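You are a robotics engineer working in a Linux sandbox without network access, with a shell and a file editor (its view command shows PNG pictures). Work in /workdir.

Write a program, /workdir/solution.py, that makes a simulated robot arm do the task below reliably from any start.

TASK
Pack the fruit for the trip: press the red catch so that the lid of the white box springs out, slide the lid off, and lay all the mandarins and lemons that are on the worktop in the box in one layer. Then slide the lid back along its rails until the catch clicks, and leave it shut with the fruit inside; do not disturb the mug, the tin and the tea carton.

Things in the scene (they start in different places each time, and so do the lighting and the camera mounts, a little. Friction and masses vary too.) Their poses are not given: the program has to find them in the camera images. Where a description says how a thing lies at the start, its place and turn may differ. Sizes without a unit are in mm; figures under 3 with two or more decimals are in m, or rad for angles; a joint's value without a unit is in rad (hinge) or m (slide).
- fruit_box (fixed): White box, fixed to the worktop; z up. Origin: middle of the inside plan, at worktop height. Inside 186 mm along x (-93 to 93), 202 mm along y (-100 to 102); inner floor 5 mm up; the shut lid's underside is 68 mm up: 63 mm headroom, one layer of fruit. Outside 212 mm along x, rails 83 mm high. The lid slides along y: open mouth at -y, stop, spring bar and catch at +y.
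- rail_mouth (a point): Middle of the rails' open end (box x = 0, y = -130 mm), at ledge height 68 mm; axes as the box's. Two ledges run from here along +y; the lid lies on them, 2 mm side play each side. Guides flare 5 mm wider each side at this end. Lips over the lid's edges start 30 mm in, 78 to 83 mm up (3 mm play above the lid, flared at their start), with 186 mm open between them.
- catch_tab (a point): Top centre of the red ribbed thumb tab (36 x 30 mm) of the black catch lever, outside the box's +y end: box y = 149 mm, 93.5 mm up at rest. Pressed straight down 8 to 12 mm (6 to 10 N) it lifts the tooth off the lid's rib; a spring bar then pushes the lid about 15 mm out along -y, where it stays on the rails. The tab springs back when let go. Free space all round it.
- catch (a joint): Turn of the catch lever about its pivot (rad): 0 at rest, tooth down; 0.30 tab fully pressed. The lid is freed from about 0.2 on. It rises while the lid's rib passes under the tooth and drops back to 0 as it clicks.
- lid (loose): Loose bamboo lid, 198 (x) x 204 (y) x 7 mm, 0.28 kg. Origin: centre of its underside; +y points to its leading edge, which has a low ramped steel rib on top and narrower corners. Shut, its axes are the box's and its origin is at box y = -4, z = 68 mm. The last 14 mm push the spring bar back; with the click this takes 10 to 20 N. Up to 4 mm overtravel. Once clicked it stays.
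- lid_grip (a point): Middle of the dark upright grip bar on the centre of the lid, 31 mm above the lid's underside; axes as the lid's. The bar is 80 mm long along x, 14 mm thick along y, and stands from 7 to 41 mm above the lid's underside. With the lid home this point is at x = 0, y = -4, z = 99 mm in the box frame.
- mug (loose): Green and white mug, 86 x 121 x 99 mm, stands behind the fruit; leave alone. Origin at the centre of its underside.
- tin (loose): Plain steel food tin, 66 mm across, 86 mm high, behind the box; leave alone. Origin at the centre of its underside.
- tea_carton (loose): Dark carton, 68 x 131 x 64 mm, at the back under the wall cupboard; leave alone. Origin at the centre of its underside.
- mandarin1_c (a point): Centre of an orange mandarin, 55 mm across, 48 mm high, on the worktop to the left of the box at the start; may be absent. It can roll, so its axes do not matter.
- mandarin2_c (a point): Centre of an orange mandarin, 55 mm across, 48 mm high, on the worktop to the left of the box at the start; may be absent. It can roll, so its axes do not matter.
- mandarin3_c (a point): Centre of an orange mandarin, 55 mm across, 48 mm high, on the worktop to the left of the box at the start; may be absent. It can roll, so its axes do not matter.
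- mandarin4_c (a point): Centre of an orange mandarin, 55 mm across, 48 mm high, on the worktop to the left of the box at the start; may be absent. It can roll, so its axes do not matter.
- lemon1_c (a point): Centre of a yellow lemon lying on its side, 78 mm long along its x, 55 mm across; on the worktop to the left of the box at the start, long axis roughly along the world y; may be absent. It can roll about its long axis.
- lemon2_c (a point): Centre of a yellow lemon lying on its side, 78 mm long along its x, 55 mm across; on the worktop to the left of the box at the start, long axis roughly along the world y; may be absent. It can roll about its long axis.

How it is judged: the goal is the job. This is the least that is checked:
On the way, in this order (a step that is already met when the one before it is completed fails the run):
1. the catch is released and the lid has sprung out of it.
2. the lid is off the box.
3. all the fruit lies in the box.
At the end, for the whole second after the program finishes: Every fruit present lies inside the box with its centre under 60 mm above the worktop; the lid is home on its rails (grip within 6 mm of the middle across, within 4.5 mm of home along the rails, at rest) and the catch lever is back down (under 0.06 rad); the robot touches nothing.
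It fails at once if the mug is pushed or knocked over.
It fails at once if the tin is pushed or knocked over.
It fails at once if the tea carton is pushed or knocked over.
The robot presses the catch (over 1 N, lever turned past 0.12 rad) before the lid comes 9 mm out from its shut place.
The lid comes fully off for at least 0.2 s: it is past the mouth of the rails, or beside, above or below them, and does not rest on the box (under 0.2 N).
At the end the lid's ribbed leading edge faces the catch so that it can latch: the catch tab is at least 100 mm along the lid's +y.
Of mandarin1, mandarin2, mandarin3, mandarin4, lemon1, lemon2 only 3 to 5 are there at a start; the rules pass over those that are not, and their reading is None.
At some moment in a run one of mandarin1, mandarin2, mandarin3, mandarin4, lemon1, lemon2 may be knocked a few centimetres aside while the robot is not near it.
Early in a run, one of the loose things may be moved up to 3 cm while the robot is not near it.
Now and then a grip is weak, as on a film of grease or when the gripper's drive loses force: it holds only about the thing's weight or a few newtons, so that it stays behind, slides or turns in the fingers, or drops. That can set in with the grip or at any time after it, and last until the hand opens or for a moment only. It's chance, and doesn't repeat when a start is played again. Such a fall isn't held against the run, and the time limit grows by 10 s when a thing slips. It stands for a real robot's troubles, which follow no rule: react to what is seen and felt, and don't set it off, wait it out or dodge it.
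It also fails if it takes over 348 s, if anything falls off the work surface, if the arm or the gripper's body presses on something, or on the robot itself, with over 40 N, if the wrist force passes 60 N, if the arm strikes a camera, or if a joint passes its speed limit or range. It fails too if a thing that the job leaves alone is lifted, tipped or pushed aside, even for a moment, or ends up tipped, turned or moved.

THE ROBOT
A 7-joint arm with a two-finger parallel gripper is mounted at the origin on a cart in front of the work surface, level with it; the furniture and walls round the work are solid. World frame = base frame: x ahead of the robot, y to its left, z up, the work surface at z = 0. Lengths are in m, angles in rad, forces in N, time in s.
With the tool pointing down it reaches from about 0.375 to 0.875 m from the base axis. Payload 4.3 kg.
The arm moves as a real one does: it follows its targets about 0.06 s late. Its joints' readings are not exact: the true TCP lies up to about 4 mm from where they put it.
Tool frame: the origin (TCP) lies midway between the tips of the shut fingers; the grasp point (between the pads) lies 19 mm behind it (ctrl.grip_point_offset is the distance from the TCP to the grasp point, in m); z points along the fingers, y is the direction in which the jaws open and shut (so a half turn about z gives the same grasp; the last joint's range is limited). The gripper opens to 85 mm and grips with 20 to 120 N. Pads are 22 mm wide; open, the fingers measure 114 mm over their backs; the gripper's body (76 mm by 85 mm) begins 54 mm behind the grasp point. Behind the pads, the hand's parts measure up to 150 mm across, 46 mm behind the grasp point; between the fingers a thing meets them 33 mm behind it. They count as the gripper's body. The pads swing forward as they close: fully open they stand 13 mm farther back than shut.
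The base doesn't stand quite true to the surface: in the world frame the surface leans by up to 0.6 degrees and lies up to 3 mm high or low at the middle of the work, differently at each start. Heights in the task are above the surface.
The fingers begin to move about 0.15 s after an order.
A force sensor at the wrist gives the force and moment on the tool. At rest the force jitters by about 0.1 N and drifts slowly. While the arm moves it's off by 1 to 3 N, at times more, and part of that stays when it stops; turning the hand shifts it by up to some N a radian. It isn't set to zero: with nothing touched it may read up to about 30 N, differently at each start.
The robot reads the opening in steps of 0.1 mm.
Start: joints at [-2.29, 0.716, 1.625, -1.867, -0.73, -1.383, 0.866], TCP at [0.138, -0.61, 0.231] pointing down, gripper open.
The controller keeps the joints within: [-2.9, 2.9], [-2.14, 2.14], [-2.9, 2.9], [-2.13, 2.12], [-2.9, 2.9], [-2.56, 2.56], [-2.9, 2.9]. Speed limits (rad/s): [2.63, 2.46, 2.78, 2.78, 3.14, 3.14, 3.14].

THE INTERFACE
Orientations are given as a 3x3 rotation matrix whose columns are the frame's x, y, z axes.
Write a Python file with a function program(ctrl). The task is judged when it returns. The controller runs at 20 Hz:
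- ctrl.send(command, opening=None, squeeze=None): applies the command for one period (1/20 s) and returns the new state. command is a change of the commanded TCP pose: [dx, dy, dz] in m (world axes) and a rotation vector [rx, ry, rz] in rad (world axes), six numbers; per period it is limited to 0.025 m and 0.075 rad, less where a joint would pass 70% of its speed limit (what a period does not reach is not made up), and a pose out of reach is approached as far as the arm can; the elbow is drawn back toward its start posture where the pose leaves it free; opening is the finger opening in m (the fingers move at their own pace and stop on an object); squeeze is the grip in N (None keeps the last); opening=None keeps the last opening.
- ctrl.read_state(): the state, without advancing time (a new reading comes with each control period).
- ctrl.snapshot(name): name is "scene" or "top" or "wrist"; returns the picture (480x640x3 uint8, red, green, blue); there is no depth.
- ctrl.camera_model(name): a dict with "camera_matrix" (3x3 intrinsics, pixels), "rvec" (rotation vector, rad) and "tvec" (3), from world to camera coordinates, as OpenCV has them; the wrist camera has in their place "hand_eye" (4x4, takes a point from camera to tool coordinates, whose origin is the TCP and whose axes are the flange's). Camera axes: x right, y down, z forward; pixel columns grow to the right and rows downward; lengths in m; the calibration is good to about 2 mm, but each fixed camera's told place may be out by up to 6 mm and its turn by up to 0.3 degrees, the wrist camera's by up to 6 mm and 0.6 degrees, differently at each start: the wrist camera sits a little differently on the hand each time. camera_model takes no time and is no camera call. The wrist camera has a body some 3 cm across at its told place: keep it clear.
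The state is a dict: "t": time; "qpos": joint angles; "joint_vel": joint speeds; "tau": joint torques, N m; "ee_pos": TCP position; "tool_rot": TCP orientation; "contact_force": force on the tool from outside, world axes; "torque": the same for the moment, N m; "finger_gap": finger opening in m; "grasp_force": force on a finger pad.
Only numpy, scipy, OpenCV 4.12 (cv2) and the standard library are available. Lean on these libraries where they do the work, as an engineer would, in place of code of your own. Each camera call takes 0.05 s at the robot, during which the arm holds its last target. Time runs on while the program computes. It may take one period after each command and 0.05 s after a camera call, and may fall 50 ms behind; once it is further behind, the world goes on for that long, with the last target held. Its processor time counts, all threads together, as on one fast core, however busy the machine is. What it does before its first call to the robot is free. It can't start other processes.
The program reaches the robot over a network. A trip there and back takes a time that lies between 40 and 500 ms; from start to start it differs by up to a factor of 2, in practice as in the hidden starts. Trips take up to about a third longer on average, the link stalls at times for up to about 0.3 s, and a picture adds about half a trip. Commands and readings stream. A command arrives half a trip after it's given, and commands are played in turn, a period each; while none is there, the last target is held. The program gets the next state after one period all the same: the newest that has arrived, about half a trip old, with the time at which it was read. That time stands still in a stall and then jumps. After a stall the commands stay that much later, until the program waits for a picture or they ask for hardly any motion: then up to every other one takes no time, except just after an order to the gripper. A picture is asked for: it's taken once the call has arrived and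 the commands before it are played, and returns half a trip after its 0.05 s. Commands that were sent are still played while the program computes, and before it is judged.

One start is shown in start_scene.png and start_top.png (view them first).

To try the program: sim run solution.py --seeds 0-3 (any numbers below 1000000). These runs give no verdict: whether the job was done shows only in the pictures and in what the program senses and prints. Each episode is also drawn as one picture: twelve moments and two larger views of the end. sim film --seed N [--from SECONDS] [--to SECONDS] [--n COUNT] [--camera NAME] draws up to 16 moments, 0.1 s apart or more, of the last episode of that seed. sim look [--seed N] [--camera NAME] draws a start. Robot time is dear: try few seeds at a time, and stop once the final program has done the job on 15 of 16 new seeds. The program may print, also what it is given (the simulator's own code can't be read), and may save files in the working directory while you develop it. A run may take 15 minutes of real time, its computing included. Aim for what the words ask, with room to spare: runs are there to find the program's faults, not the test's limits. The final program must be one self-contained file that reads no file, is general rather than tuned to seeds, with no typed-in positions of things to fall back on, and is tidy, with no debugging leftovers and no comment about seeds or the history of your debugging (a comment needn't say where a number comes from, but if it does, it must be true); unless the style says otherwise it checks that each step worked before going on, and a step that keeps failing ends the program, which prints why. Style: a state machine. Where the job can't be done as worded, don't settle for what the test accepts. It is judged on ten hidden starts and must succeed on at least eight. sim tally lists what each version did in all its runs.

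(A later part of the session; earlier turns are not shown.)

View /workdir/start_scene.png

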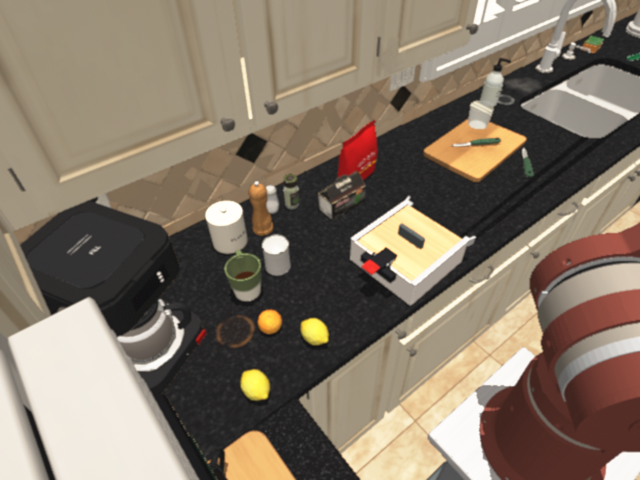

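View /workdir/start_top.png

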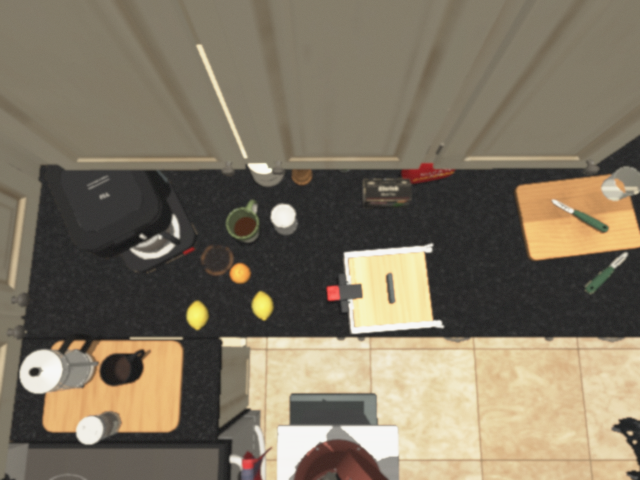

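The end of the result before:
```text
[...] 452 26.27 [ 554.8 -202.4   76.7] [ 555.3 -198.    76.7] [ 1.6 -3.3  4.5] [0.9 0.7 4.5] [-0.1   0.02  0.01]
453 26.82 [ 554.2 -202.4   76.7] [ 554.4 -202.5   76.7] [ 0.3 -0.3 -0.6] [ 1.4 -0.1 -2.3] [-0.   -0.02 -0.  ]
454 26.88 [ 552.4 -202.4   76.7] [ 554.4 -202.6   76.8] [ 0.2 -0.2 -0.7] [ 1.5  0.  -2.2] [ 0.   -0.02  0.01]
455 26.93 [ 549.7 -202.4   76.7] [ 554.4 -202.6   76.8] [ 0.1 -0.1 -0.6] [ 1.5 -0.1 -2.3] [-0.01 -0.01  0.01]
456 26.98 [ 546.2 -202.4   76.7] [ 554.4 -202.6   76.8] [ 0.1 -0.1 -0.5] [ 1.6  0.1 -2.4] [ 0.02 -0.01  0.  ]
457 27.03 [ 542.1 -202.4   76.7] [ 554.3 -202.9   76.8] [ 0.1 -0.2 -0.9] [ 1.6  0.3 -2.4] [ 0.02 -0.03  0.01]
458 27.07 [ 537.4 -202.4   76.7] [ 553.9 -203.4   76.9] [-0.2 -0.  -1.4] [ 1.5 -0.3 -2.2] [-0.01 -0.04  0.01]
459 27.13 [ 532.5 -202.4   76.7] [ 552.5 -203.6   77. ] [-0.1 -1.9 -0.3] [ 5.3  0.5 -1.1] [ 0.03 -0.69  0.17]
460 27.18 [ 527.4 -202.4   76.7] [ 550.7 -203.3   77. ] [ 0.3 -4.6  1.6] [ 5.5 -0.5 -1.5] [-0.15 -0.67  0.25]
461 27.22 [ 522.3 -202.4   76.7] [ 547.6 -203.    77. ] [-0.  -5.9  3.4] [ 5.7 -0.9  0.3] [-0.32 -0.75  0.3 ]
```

```bash
cd /workdir; cat > v5.py <<'E'
import pickle,numpy as np,cv2,glob
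d=pickle.load(open('d/e_535414.pkl','rb'))
S={s['tag']:s for s in d['shots']}
f=lambda i,k:cv2.resize(i,None,fx=k,fy=k,interpolation=cv2.INTER_NEAREST)
cv2.imwrite('a.png',np.vstack([f(S['over']['wrist'][:320,60:540],3),f(S['bar']['wrist'][:400],2.25)])[...,::-1])
for g in sorted(glob.glob('d/p_*')):
    t=pickle.load(open(g,'rb'))['top'];h=cv2.cvtColor(t,cv2.COLOR_RGB2HSV)
    r=h[240:330,330:450].reshape(-1,3);w=r[(r[:,2]>200)&(r[:,1]>35)]
    k=h[240:330,455:510].reshape(-1,3);b=h[200:240,530:550].reshape(-1,3)
    r=h[255:330,170:295].reshape(-1,3);fr=r[(r[:,2]>150)&(r[:,1]>90)]
    P=lambda a:np.percentile(a,[5,50,95],axis=0).T.astype(int).tolist() if len(a) else None
    print('wood',P(w),'top',P(k),'board',P(b),'\n   mand',P(fr[fr[:,0]<23]),'lem',P(fr[fr[:,0]>=23]))
E
python3 v5.py
```

View /workdir/a.png

```text
wood [[16, 28, 29], [37, 47, 93], [220, 246, 246]] top [[9, 15, 19], [35, 51, 65], [64, 73, 86]] board [[15, 21, 23], [105, 113, 131], [223, 245, 246]] 
   mand [[14, 17, 22], [119, 166, 176], [162, 236, 245]] lem [[23, 26, 30], [118, 147, 157], [172, 245, 246]]
wood [[18, 26, 28], [53, 67, 83], [221, 247, 247]] top [[0, 90, 165], [0, 6, 54], [45, 49, 159]] board [[15, 22, 23], [103, 110, 133], [220, 246, 247]] 
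   mand [[14, 17, 22], [159, 169, 177], [160, 239, 247]] lem [[23, 27, 30], [116, 147, 159], [177, 247, 247]]
wood [[18, 25, 27], [67, 82, 95], [223, 247, 247]] top [[0, 15, 150], [5, 12, 70], [42, 46, 227]] board [[15, 19, 20], [122, 126, 140], [214, 243, 244]] 
   mand [[14, 18, 22], [158, 168, 179], [167, 244, 247]] lem [[23, 27, 29], [130, 152, 162], [169, 242, 247]]
wood [[16, 24, 26], [52, 66, 94], [225, 246, 247]] top [[0, 120, 165], [0, 6, 48], [42, 46, 86]] board [[14, 18, 19], [118, 122, 133], [204, 239, 242]] 
   mand [[14, 17, 22], [157, 168, 176], [165, 239, 247]] lem [[23, 23, 24], [148, 151, 154], [247, 247, 247]]
wood [[15, 23, 24], [62, 73, 100], [237, 246, 247]] top [[0, 30, 165], [0, 5, 14], [46, 50, 55]] board [[15, 16, 21], [113, 128, 133], [215, 226, 245]] 
   mand [[14, 17, 22], [156, 166, 174], [165, 239, 247]] lem [[23, 25, 29], [121, 149, 157], [177, 247, 247]]
wood [[17, 25, 27], [61, 72, 106], [223, 247, 247]] top [[0, 15, 165], [5, 10, 65], [45, 50, 220]] board [[15, 19, 21], [117, 121, 136], [212, 243, 245]] 
   mand [[14, 16, 22], [157, 169, 179], [161, 238, 247]] lem [[23, 25, 30], [117, 151, 158], [179, 247, 247]]
wood [[25, 28, 29], [39, 51, 74], [244, 247, 247]] top [[0, 15, 165], [5, 10, 32], [46, 51, 65]] board [[16, 24, 25], [100, 107, 135], [232, 246, 247]] 
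   mand [[14, 16, 22], [160, 170, 178], [160, 235, 246]] lem [[23, 27, 30], [117, 148, 161], [187, 246, 247]]
wood [[24, 27, 29], [45, 56, 73], [242, 246, 246]] top [[0, 30, 165], [0, 6, 16], [44, 49, 56]] board [[16, 23, 24], [103, 108, 133], [226, 246, 246]] 
   mand [[14, 17, 22], [160, 169, 178], [160, 234, 246]] lem [[23, 27, 30], [117, 147, 160], [183, 246, 246]]
```

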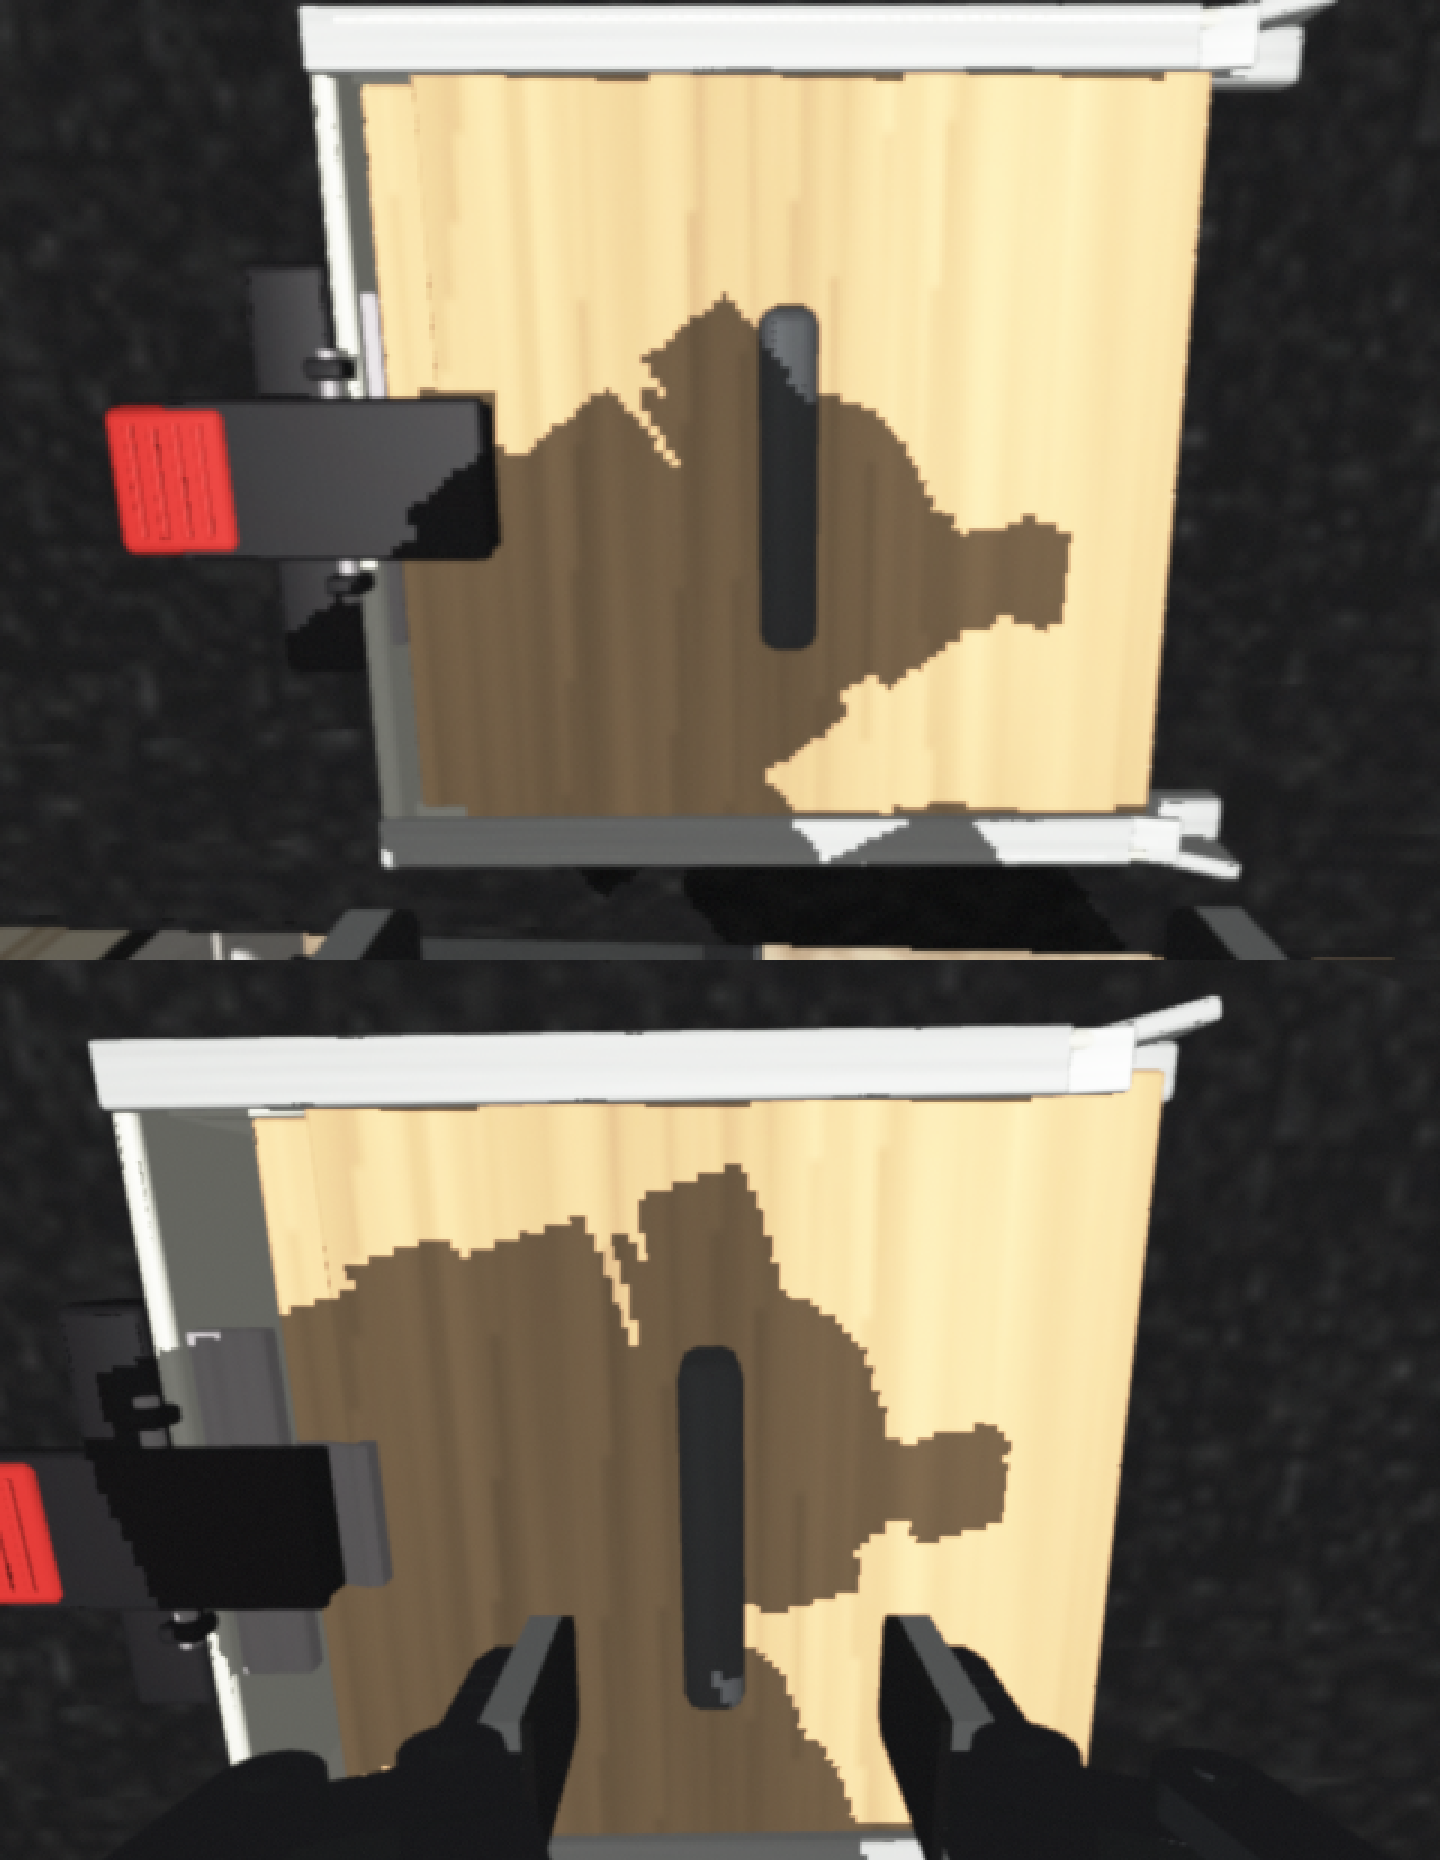

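```bash
cd /workdir; mkdir -p src; cat > src/1.py <<'E'
"""Pack the fruit into the box with the sliding lid, and latch it again.

The file has four parts: vision, collision-aware grasp planning, arm motion, and
the state machine (class Job) that uses them. Poses are 4x4 matrices; units are
m, rad, N and s unless a comment says otherwise.
"""
from dataclasses import dataclass
from functools import cached_property

import cv2
import numpy as np
from scipy import ndimage
from scipy.optimize import least_squares
from scipy.spatial.transform import Rotation

MM = 1e-3
PERIOD = 0.05
X, Y, Z = np.eye(3)

# The box, in its own frame.
FLOOR_Z = 0.005
LEDGE_Z = 0.068
MOUTH_Y = -0.130
TAB = np.array([0.0, 0.149, 0.0935])
LID_HOME_Y = -0.004
LID_HALF = np.array([0.099, 0.102])
FRUIT_RADIUS = 0.0275

# Limits that the kitchen and the arm set to the motion.
WORKTOP = (0.385, 0.78, -0.70, 0.56)  # x and y range that is searched
WRIST_BEHIND_TCP = 0.373
WRIST_MAX_X = 0.555                   # keeps the wrist housing off the wall cupboard
WRIST_MIN_RADIUS = 0.49               # keeps the elbow from folding up


class StepFailed(Exception):
    """A step keeps failing, or cannot go on safely."""


# ---------------------------------------------------------------- geometry

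def turn(rotvec):
    return Rotation.from_rotvec(rotvec).as_matrix()


def rotvec_of(matrix):
    return Rotation.from_matrix(matrix[:3, :3]).as_rotvec()


def pose(position=(0, 0, 0), rotation=np.eye(3)):
    result = np.eye(4)
    result[:3, :3], result[:3, 3] = rotation, position
    return result


def nudge(six):
    """The pose given by a translation and a rotation vector."""
    return pose(six[:3], turn(six[3:]))


def inverse(frame):
    return np.linalg.inv(frame)


def apply(frame, points):
    return np.asarray(points) @ frame[:3, :3].T + frame[:3, 3]


def yaw_of(frame):
    return np.arctan2(frame[1, 0], frame[0, 0])


def half_turn_wrap(angle):
    return (angle + np.pi / 2) % np.pi - np.pi / 2


def norm(vectors):
    return np.linalg.norm(vectors, axis=-1)


def tip_setback(gap):
    """How far the fingertips stand behind the TCP at this opening."""
    return 0.0572 - np.sqrt(0.0575 ** 2 - (gap / 2 - 0.0055) ** 2)


def hand_blocks(gap):
    """The gripper as blocks (x range, y range, z range) in the tool frame."""
    pad, tip = gap / 2, -tip_setback(gap)
    finger = [((-0.011, 0.011), (pad, pad + 0.008), (tip - 0.022, tip)),
              ((-0.013, 0.013), (pad, pad + 0.015), (tip - 0.044, tip - 0.022)),
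              ((-0.020, 0.020), (pad - 0.004, pad + 0.033), (tip - 0.060, tip - 0.044)),
              ((-0.020, 0.020), (0.0, 0.064 + gap / 8), (-0.120, tip - 0.060))]
    mirrored = [(x, (-y[1], -y[0]), z) for x, y, z in finger]
    return finger + mirrored + [((-0.038, 0.038), (-0.043, 0.043), (-0.120, -0.072))]


def corners(block):
    return np.stack(np.meshgrid(*block), -1).reshape(-1, 3)


# ------------------------------------------------------------------ vision

@dataclass
class View:
    """A picture and the camera's pose; for the wrist camera, the hand's too."""
    image: np.ndarray
    matrix: np.ndarray
    camera: np.ndarray
    tool: np.ndarray = None
    gap: float = 0.0

    def project(self, points, camera=None):
        camera = self.camera if camera is None else camera
        rays = (points - camera[:3, 3]) @ camera[:3, :3] @ self.matrix.T
        return rays[..., :2] / np.maximum(rays[..., 2:], 0.005)

    def on_level(self, pixel, height):
        """The point at this height that a pixel shows."""
        ray = self.camera[:3, :3] @ np.linalg.solve(self.matrix, [*pixel, 1.0])
        return self.camera[:3, 3] + ray * (height - self.camera[2, 3]) / ray[2]

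    @cached_property
    def unhidden(self):
        """Mask of the pixels that the gripper does not cover."""
        mask = np.ones(self.image.shape[:2], np.uint8)
        if self.tool is not None:
            for block in hand_blocks(self.gap):
                outline = self.project(apply(self.tool, corners(block)))
                cv2.fillConvexPoly(mask, cv2.convexHull(outline.astype(np.int32)), 0)
        return cv2.erode(mask, np.ones((21, 21), np.uint8))

    @cached_property
    def channels(self):
        """Brightness, woodiness and redness."""
        red, green, blue = cv2.split(self.image.astype(np.float32))
        return np.maximum(cv2.merge([green, red - blue, red - green]), 0)


def sample(image, pixels):
    return cv2.remap(image, pixels.astype(np.float32), None, cv2.INTER_LINEAR)


class Plan:
    """A view resampled on a level grid: rows run along x, columns along y."""

    def __init__(self, view, height, step, bounds=WORKTOP):
        self.origin, self.step = np.array([bounds[0], bounds[2], height]), step
        x, y = np.meshgrid(np.arange(*bounds[:2], step), np.arange(*bounds[2:], step), indexing="ij")
        self.points = np.stack([x, y, np.full_like(x, height)], -1)
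        pixels = view.project(self.points)
        self.rgb = sample(view.image, pixels)
        self.seen = sample(view.unhidden, pixels) > 0
        self.hue, self.sat, self.val = cv2.split(cv2.cvtColor(self.rgb, cv2.COLOR_RGB2HSV))


def disc(radius):
    return cv2.getStructuringElement(cv2.MORPH_ELLIPSE, (2 * radius + 1,) * 2)


def opened(mask, radius):
    return cv2.morphologyEx(mask.astype(np.uint8), cv2.MORPH_OPEN, disc(radius))


def blobs(plan, mask, least, most):
    """The point sets of the mask's patches with an area in this range."""
    _, labels, stats, _ = cv2.connectedComponentsWithStats(mask.astype(np.uint8))
    areas = stats[:, cv2.CC_STAT_AREA] * plan.step ** 2
    return [plan.points[labels == i] for i in range(1, len(areas)) if least < areas[i] < most]


def principal_axes(points):
    """Direction of a patch's long axis, and its spread along and across that."""
    variances, axes = np.linalg.eigh(np.cov(points[:, :2].T))
    return half_turn_wrap(np.arctan2(axes[1, 1], axes[0, 1])), np.sqrt(variances[::-1])


BRIGHT, WOOD, RED = range(3)


class Outline:
    """Upright faces of a rigid thing, whose silhouettes are matched to picture edges.

    A face is (start xy, end xy, (bottom z, top z), channel, sign), in mm, with the
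    solid on its left; sign is 1 if the channel is high on the solid, else -1.
    """

    def __init__(self, faces):
        rows = []
        for start, end, heights, channel, sign in faces:
            length = norm(np.subtract(end, start))
            along = np.subtract(end, start) / length
            for point in np.linspace(start, end, max(4, int(length / 5))):
                rows.append([*point * MM, *np.multiply(heights, MM), *along, channel, sign])
        rows = np.array(rows)
        self.bottom, self.top = rows[:, [0, 1, 2]], rows[:, [0, 1, 3]]
        self.along = np.c_[rows[:, 4:6], np.zeros(len(rows))]
        self.channel, self.sign = rows[:, 6].astype(int), rows[:, 7]

    def match(self, view, camera, frame, reach):
        """Model points, the edges found within reach of them, and the edges' normals."""
        eye = apply(inverse(frame), camera[:3, 3])
        facing = np.sum((eye - self.top) * np.cross(self.along, Z), axis=1) > 0
        points = np.where(facing[:, None], self.bottom, self.top)
        pixels = view.project(apply(frame, points), camera)
        tangent = view.project(apply(frame, points + MM * self.along), camera) - pixels
        normal = tangent[:, ::-1] * [-1, 1] * (self.sign / norm(tangent))[:, None]
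        offsets = np.arange(-reach - 3, reach + 4)
        lines = pixels[:, None] + offsets[None, :, None] * normal[:, None]
        index = np.arange(len(points))
        profile = sample(view.channels, lines)[index, :, self.channel]
        # On a log scale an edge in shadow outweighs the shadow's own edge.
        level = np.log(profile + 15)
        clear = ndimage.minimum_filter1d(sample(view.unhidden, lines), 7)[:, 3:-3]
        contrast = (level[:, 1:-5] - level[:, 5:-1]) * clear
        best = np.argmax(contrast * (1 - 0.3 * np.abs(offsets[3:-3]) / reach), axis=1)
        window = best[:, None] + np.arange(6)
        slope = np.maximum(-np.diff(profile)[index[:, None], window], 1e-3) ** 2
        shift = np.sum(slope * (offsets[window] + 0.5), axis=1) / slope.sum(axis=1)
        found = contrast[index, best] > 0.55
        return points[found], (pixels + shift[:, None] * normal)[found], normal[found]


RAIL_FACES = [((106, -80), (106, 95), (0, 82.5), BRIGHT, 1),
              ((-106, 95), (-106, -80), (0, 82.5), BRIGHT, 1),
              ((93, 65), (93, -80), (78, 83), WOOD, -1),
              ((-93, -80), (-93, 65), (78, 83), WOOD, -1)]
TAB_FACES = [((18, 138), (18, 160), (90, 93), RED, 1), ((14, 164), (-14, 164), (90, 93), RED, 1),
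             ((-18, 160), (-18, 138), (90, 93), RED, 1)]
SHUT_BOX = Outline(RAIL_FACES + TAB_FACES + [((-85, -106), (85, -106), (68, 75), WOOD, 1),
                                             ((85, 98), (45, 98), (68, 75), WOOD, 1),
                                             ((-45, 98), (-85, 98), (68, 75), WOOD, 1)])
LID_FACES = [((-85, -102), (85, -102), (0, 7), WOOD, 1),
             ((85, 102), (25, 102), (0, 7), WOOD, 1), ((-25, 102), (-85, 102), (0, 7), WOOD, 1),
             ((-32, -7), (32, -7), (9, 38), WOOD, -1), ((32, 7), (-32, 7), (9, 38), WOOD, -1),
             ((40, -2), (40, 2), (9, 38), WOOD, -1), ((-40, 2), (-40, -2), (9, 38), WOOD, -1)]
LID_IN_RAILS = Outline(LID_FACES)
FREE_LID = Outline(LID_FACES + [((99, -95), (99, 80), (0, 7), WOOD, 1),
                                ((-99, 80), (-99, -95), (0, 7), WOOD, 1)])


def fit_outline(outline, views, frame, spread, mount_spread=None, reaches=(24, 10, 4)):
    """Refine a thing's pose, and the camera's mounting if mount_spread is given.

    The spreads say how far each of the six freedoms is expected to be out.
    Returns the pose, the mounting's correction, and the matching points per view.
    """
    scale = np.r_[spread, () if mount_spread is None else mount_spread]

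    def unpack(params):
        values = params * scale
        return frame @ nudge(values[:6]), nudge(values[6:]) if len(values) > 6 else pose()

    def misses(params, matches):
        thing, mount = unpack(params)
        return np.concatenate([
            np.sum((view.project(apply(thing, points), view.camera @ mount) - edges) * normal, axis=1)
            for view, (points, edges, normal) in zip(views, matches)])

    def residuals(params, matches):
        miss = misses(params, matches)
        return np.r_[np.sign(miss) * np.sqrt(2 * np.sqrt(1 + miss ** 2) - 2), params]

    params = np.zeros(len(scale))
    for reach in reaches:
        thing, mount = unpack(params)
        matches = [outline.match(view, view.camera @ mount, thing, reach) for view in views]
        params = least_squares(residuals, params, args=(matches,), ftol=1e-4, max_nfev=20).x
    return *unpack(params), np.sum(np.abs(misses(params, matches)) < 1.5) / len(views)


def find_bars(view, height):
    """Level poses of what looks like the lid's grip bar: a dark slot amid pale wood."""
    plan = Plan(view, height, 2 * MM, (0.33, *WORKTOP[1:]))
    warmth = plan.rgb[..., 0].astype(int) - plan.rgb[..., 2]
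    wood = (warmth > 24) & (plan.val > 60) & (plan.hue > 8) & (plan.hue < 34)
    bars = []
    for points in blobs(plan, opened(ndimage.binary_fill_holes(wood) & ~wood & (plan.val < 190), 1), 5e-4, 4e-3):
        yaw, (along, across) = principal_axes(points)
        if 0.018 < along < 0.033 and across < 0.013:
            bars.append(pose(points.mean(axis=0), turn(yaw * Z)))
    return bars


def find_box(view):
    """Rough pose of the shut box, from the red tab and the grip bar; None if unseen."""
    plan = Plan(view, TAB[2], 2 * MM)
    red = ((plan.hue < 7) | (plan.hue > 173)) & (plan.sat > 110) & (plan.val > 80)
    tabs = [points.mean(axis=0) for points in blobs(plan, opened(red, 1), 6e-4, 2e-3)]
    for bar in find_bars(view, LEDGE_Z + 0.025):
        for tab in tabs:
            across, along, _ = apply(inverse(bar), tab)
            if abs(across) < 0.03 and abs(abs(along) - (TAB[1] - LID_HOME_Y)) < 0.02:
                towards = tab - bar[:3, 3]
                rotation = turn(np.arctan2(-towards[0], towards[1]) * Z)
                return pose(tab - rotation @ TAB, rotation)
    return None

E
cat > t1.py <<'E'
import sys,pickle,glob,time
exec(open('src/1.py').read())
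np.set_printoptions(suppress=True,linewidth=200,precision=2)
def fixed(img,m): return View(img,m['camera_matrix'],inverse(pose(m['tvec'],turn(m['rvec']))))
six=lambda T:np.r_[T[:3,3]*1e3,np.degrees(rotvec_of(T))]
for g in sorted(glob.glob('d/p_*')):
    d=pickle.load(open(g,'rb'));v=fixed(d['top'],d['top_m']);b=find_box(v);print(len(find_bars(v,.093)),None if b is None else six(b))
d=pickle.load(open('d/e_535414.pkl','rb'));M=d['M']
V={}
for s in d['shots']:
    T=pose(s['s']['ee_pos'],s['s']['tool_rot']);V[s['tag']]=View(s['wrist'],M['wrist']['camera_matrix'],T@M['wrist']['hand_eye'],T,s['s']['finger_gap'])
b=find_box(fixed(d['top'],M['top']));print(six(b))
vs=[V[k] for k in('over','c1','c2')]
t=time.time();B,mo,n=fit_outline(SHUT_BOX,vs,b,[.01,.01,.003,.007,.007,.03],[.003]*3+[.006]*3,(24,12,6,3));print(six(B),six(mo),n,len(SHUT_BOX.top),time.time()-t)
for v in V.values(): v.camera=v.camera@mo; v.__dict__.pop('unhidden',None)
def draw(o,v,F):
    im=(v.image*(0.5+.5*v.unhidden[...,None])).astype('u1');im[v.unhidden==0,2]+=60
    p,e,n=o.match(v,v.camera,F,4);q=v.project(apply(F,p));r=((e-q)*n).sum(1)
    for a,b in zip(q,q+n*r[:,None]*10):cv2.line(im,tuple(a.round().astype(int)),tuple(b.round().astype(int)),(0,200,0));im[int(np.clip(a[1],0,479)),int(np.clip(a[0],0,639))]=(255,0,255)
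    print('rms',r.std());return im
I=[draw(SHUT_BOX,v,B) for v in vs];J=[]
for k in('bar','bar2','grip'):
    L,_,n=fit_outline(LID_IN_RAILS,[V[k]],B@pose([0,-.019,.068]),[.003,.01,.003,.02,.02,.02]);print(k,six(inverse(B)@L),n);J.append(draw(LID_IN_RAILS,V[k],L))
cv2.imwrite('a.png',np.vstack([np.hstack(I),np.hstack(J)])[...,::-1])
E
python3 t1.py
```

View /workdir/a.png

```text
1 [ 570.56 -184.51   -0.      0.      0.     -2.35]
1 [ 569.04 -120.62   -0.      0.      0.     -5.75]
1 [564.64 -51.86  -0.     0.     0.     9.88]
1 [ 556.52 -170.2    -0.      0.      0.      1.98]
1 [ 585.07 -154.71   -0.      0.      0.    -11.34]
1 [ 553.86 -146.37   -0.      0.      0.     -9.37]
1 [520.42 -59.    -0.     0.     0.    -5.03]
1 [509.73 -86.8   -0.     0.     0.    -9.76]
[ 556.48 -170.2    -0.      0.      0.      1.97]
[ 559.95 -167.98   -0.16    0.04   -0.47    1.75] [-0.    1.75  0.61  0.21 -0.16  0.02] 126.33333333333333 191 0.22101116180419922
rms 1.197502212391416
rms 0.9233624532334013
rms 0.5282066000181155
bar [ -0.46 -21.34  66.27   0.17  -0.46   0.39] 51.0
rms 0.156362582168603
bar2 [ -1.53 -22.12  65.94   0.23  -0.29   0.31] 39.0
rms 0.1207401605655298
grip [ -1.51 -23.06  65.94   0.24  -0.29   0.22] 37.0
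rms 0.12135493720137915
```

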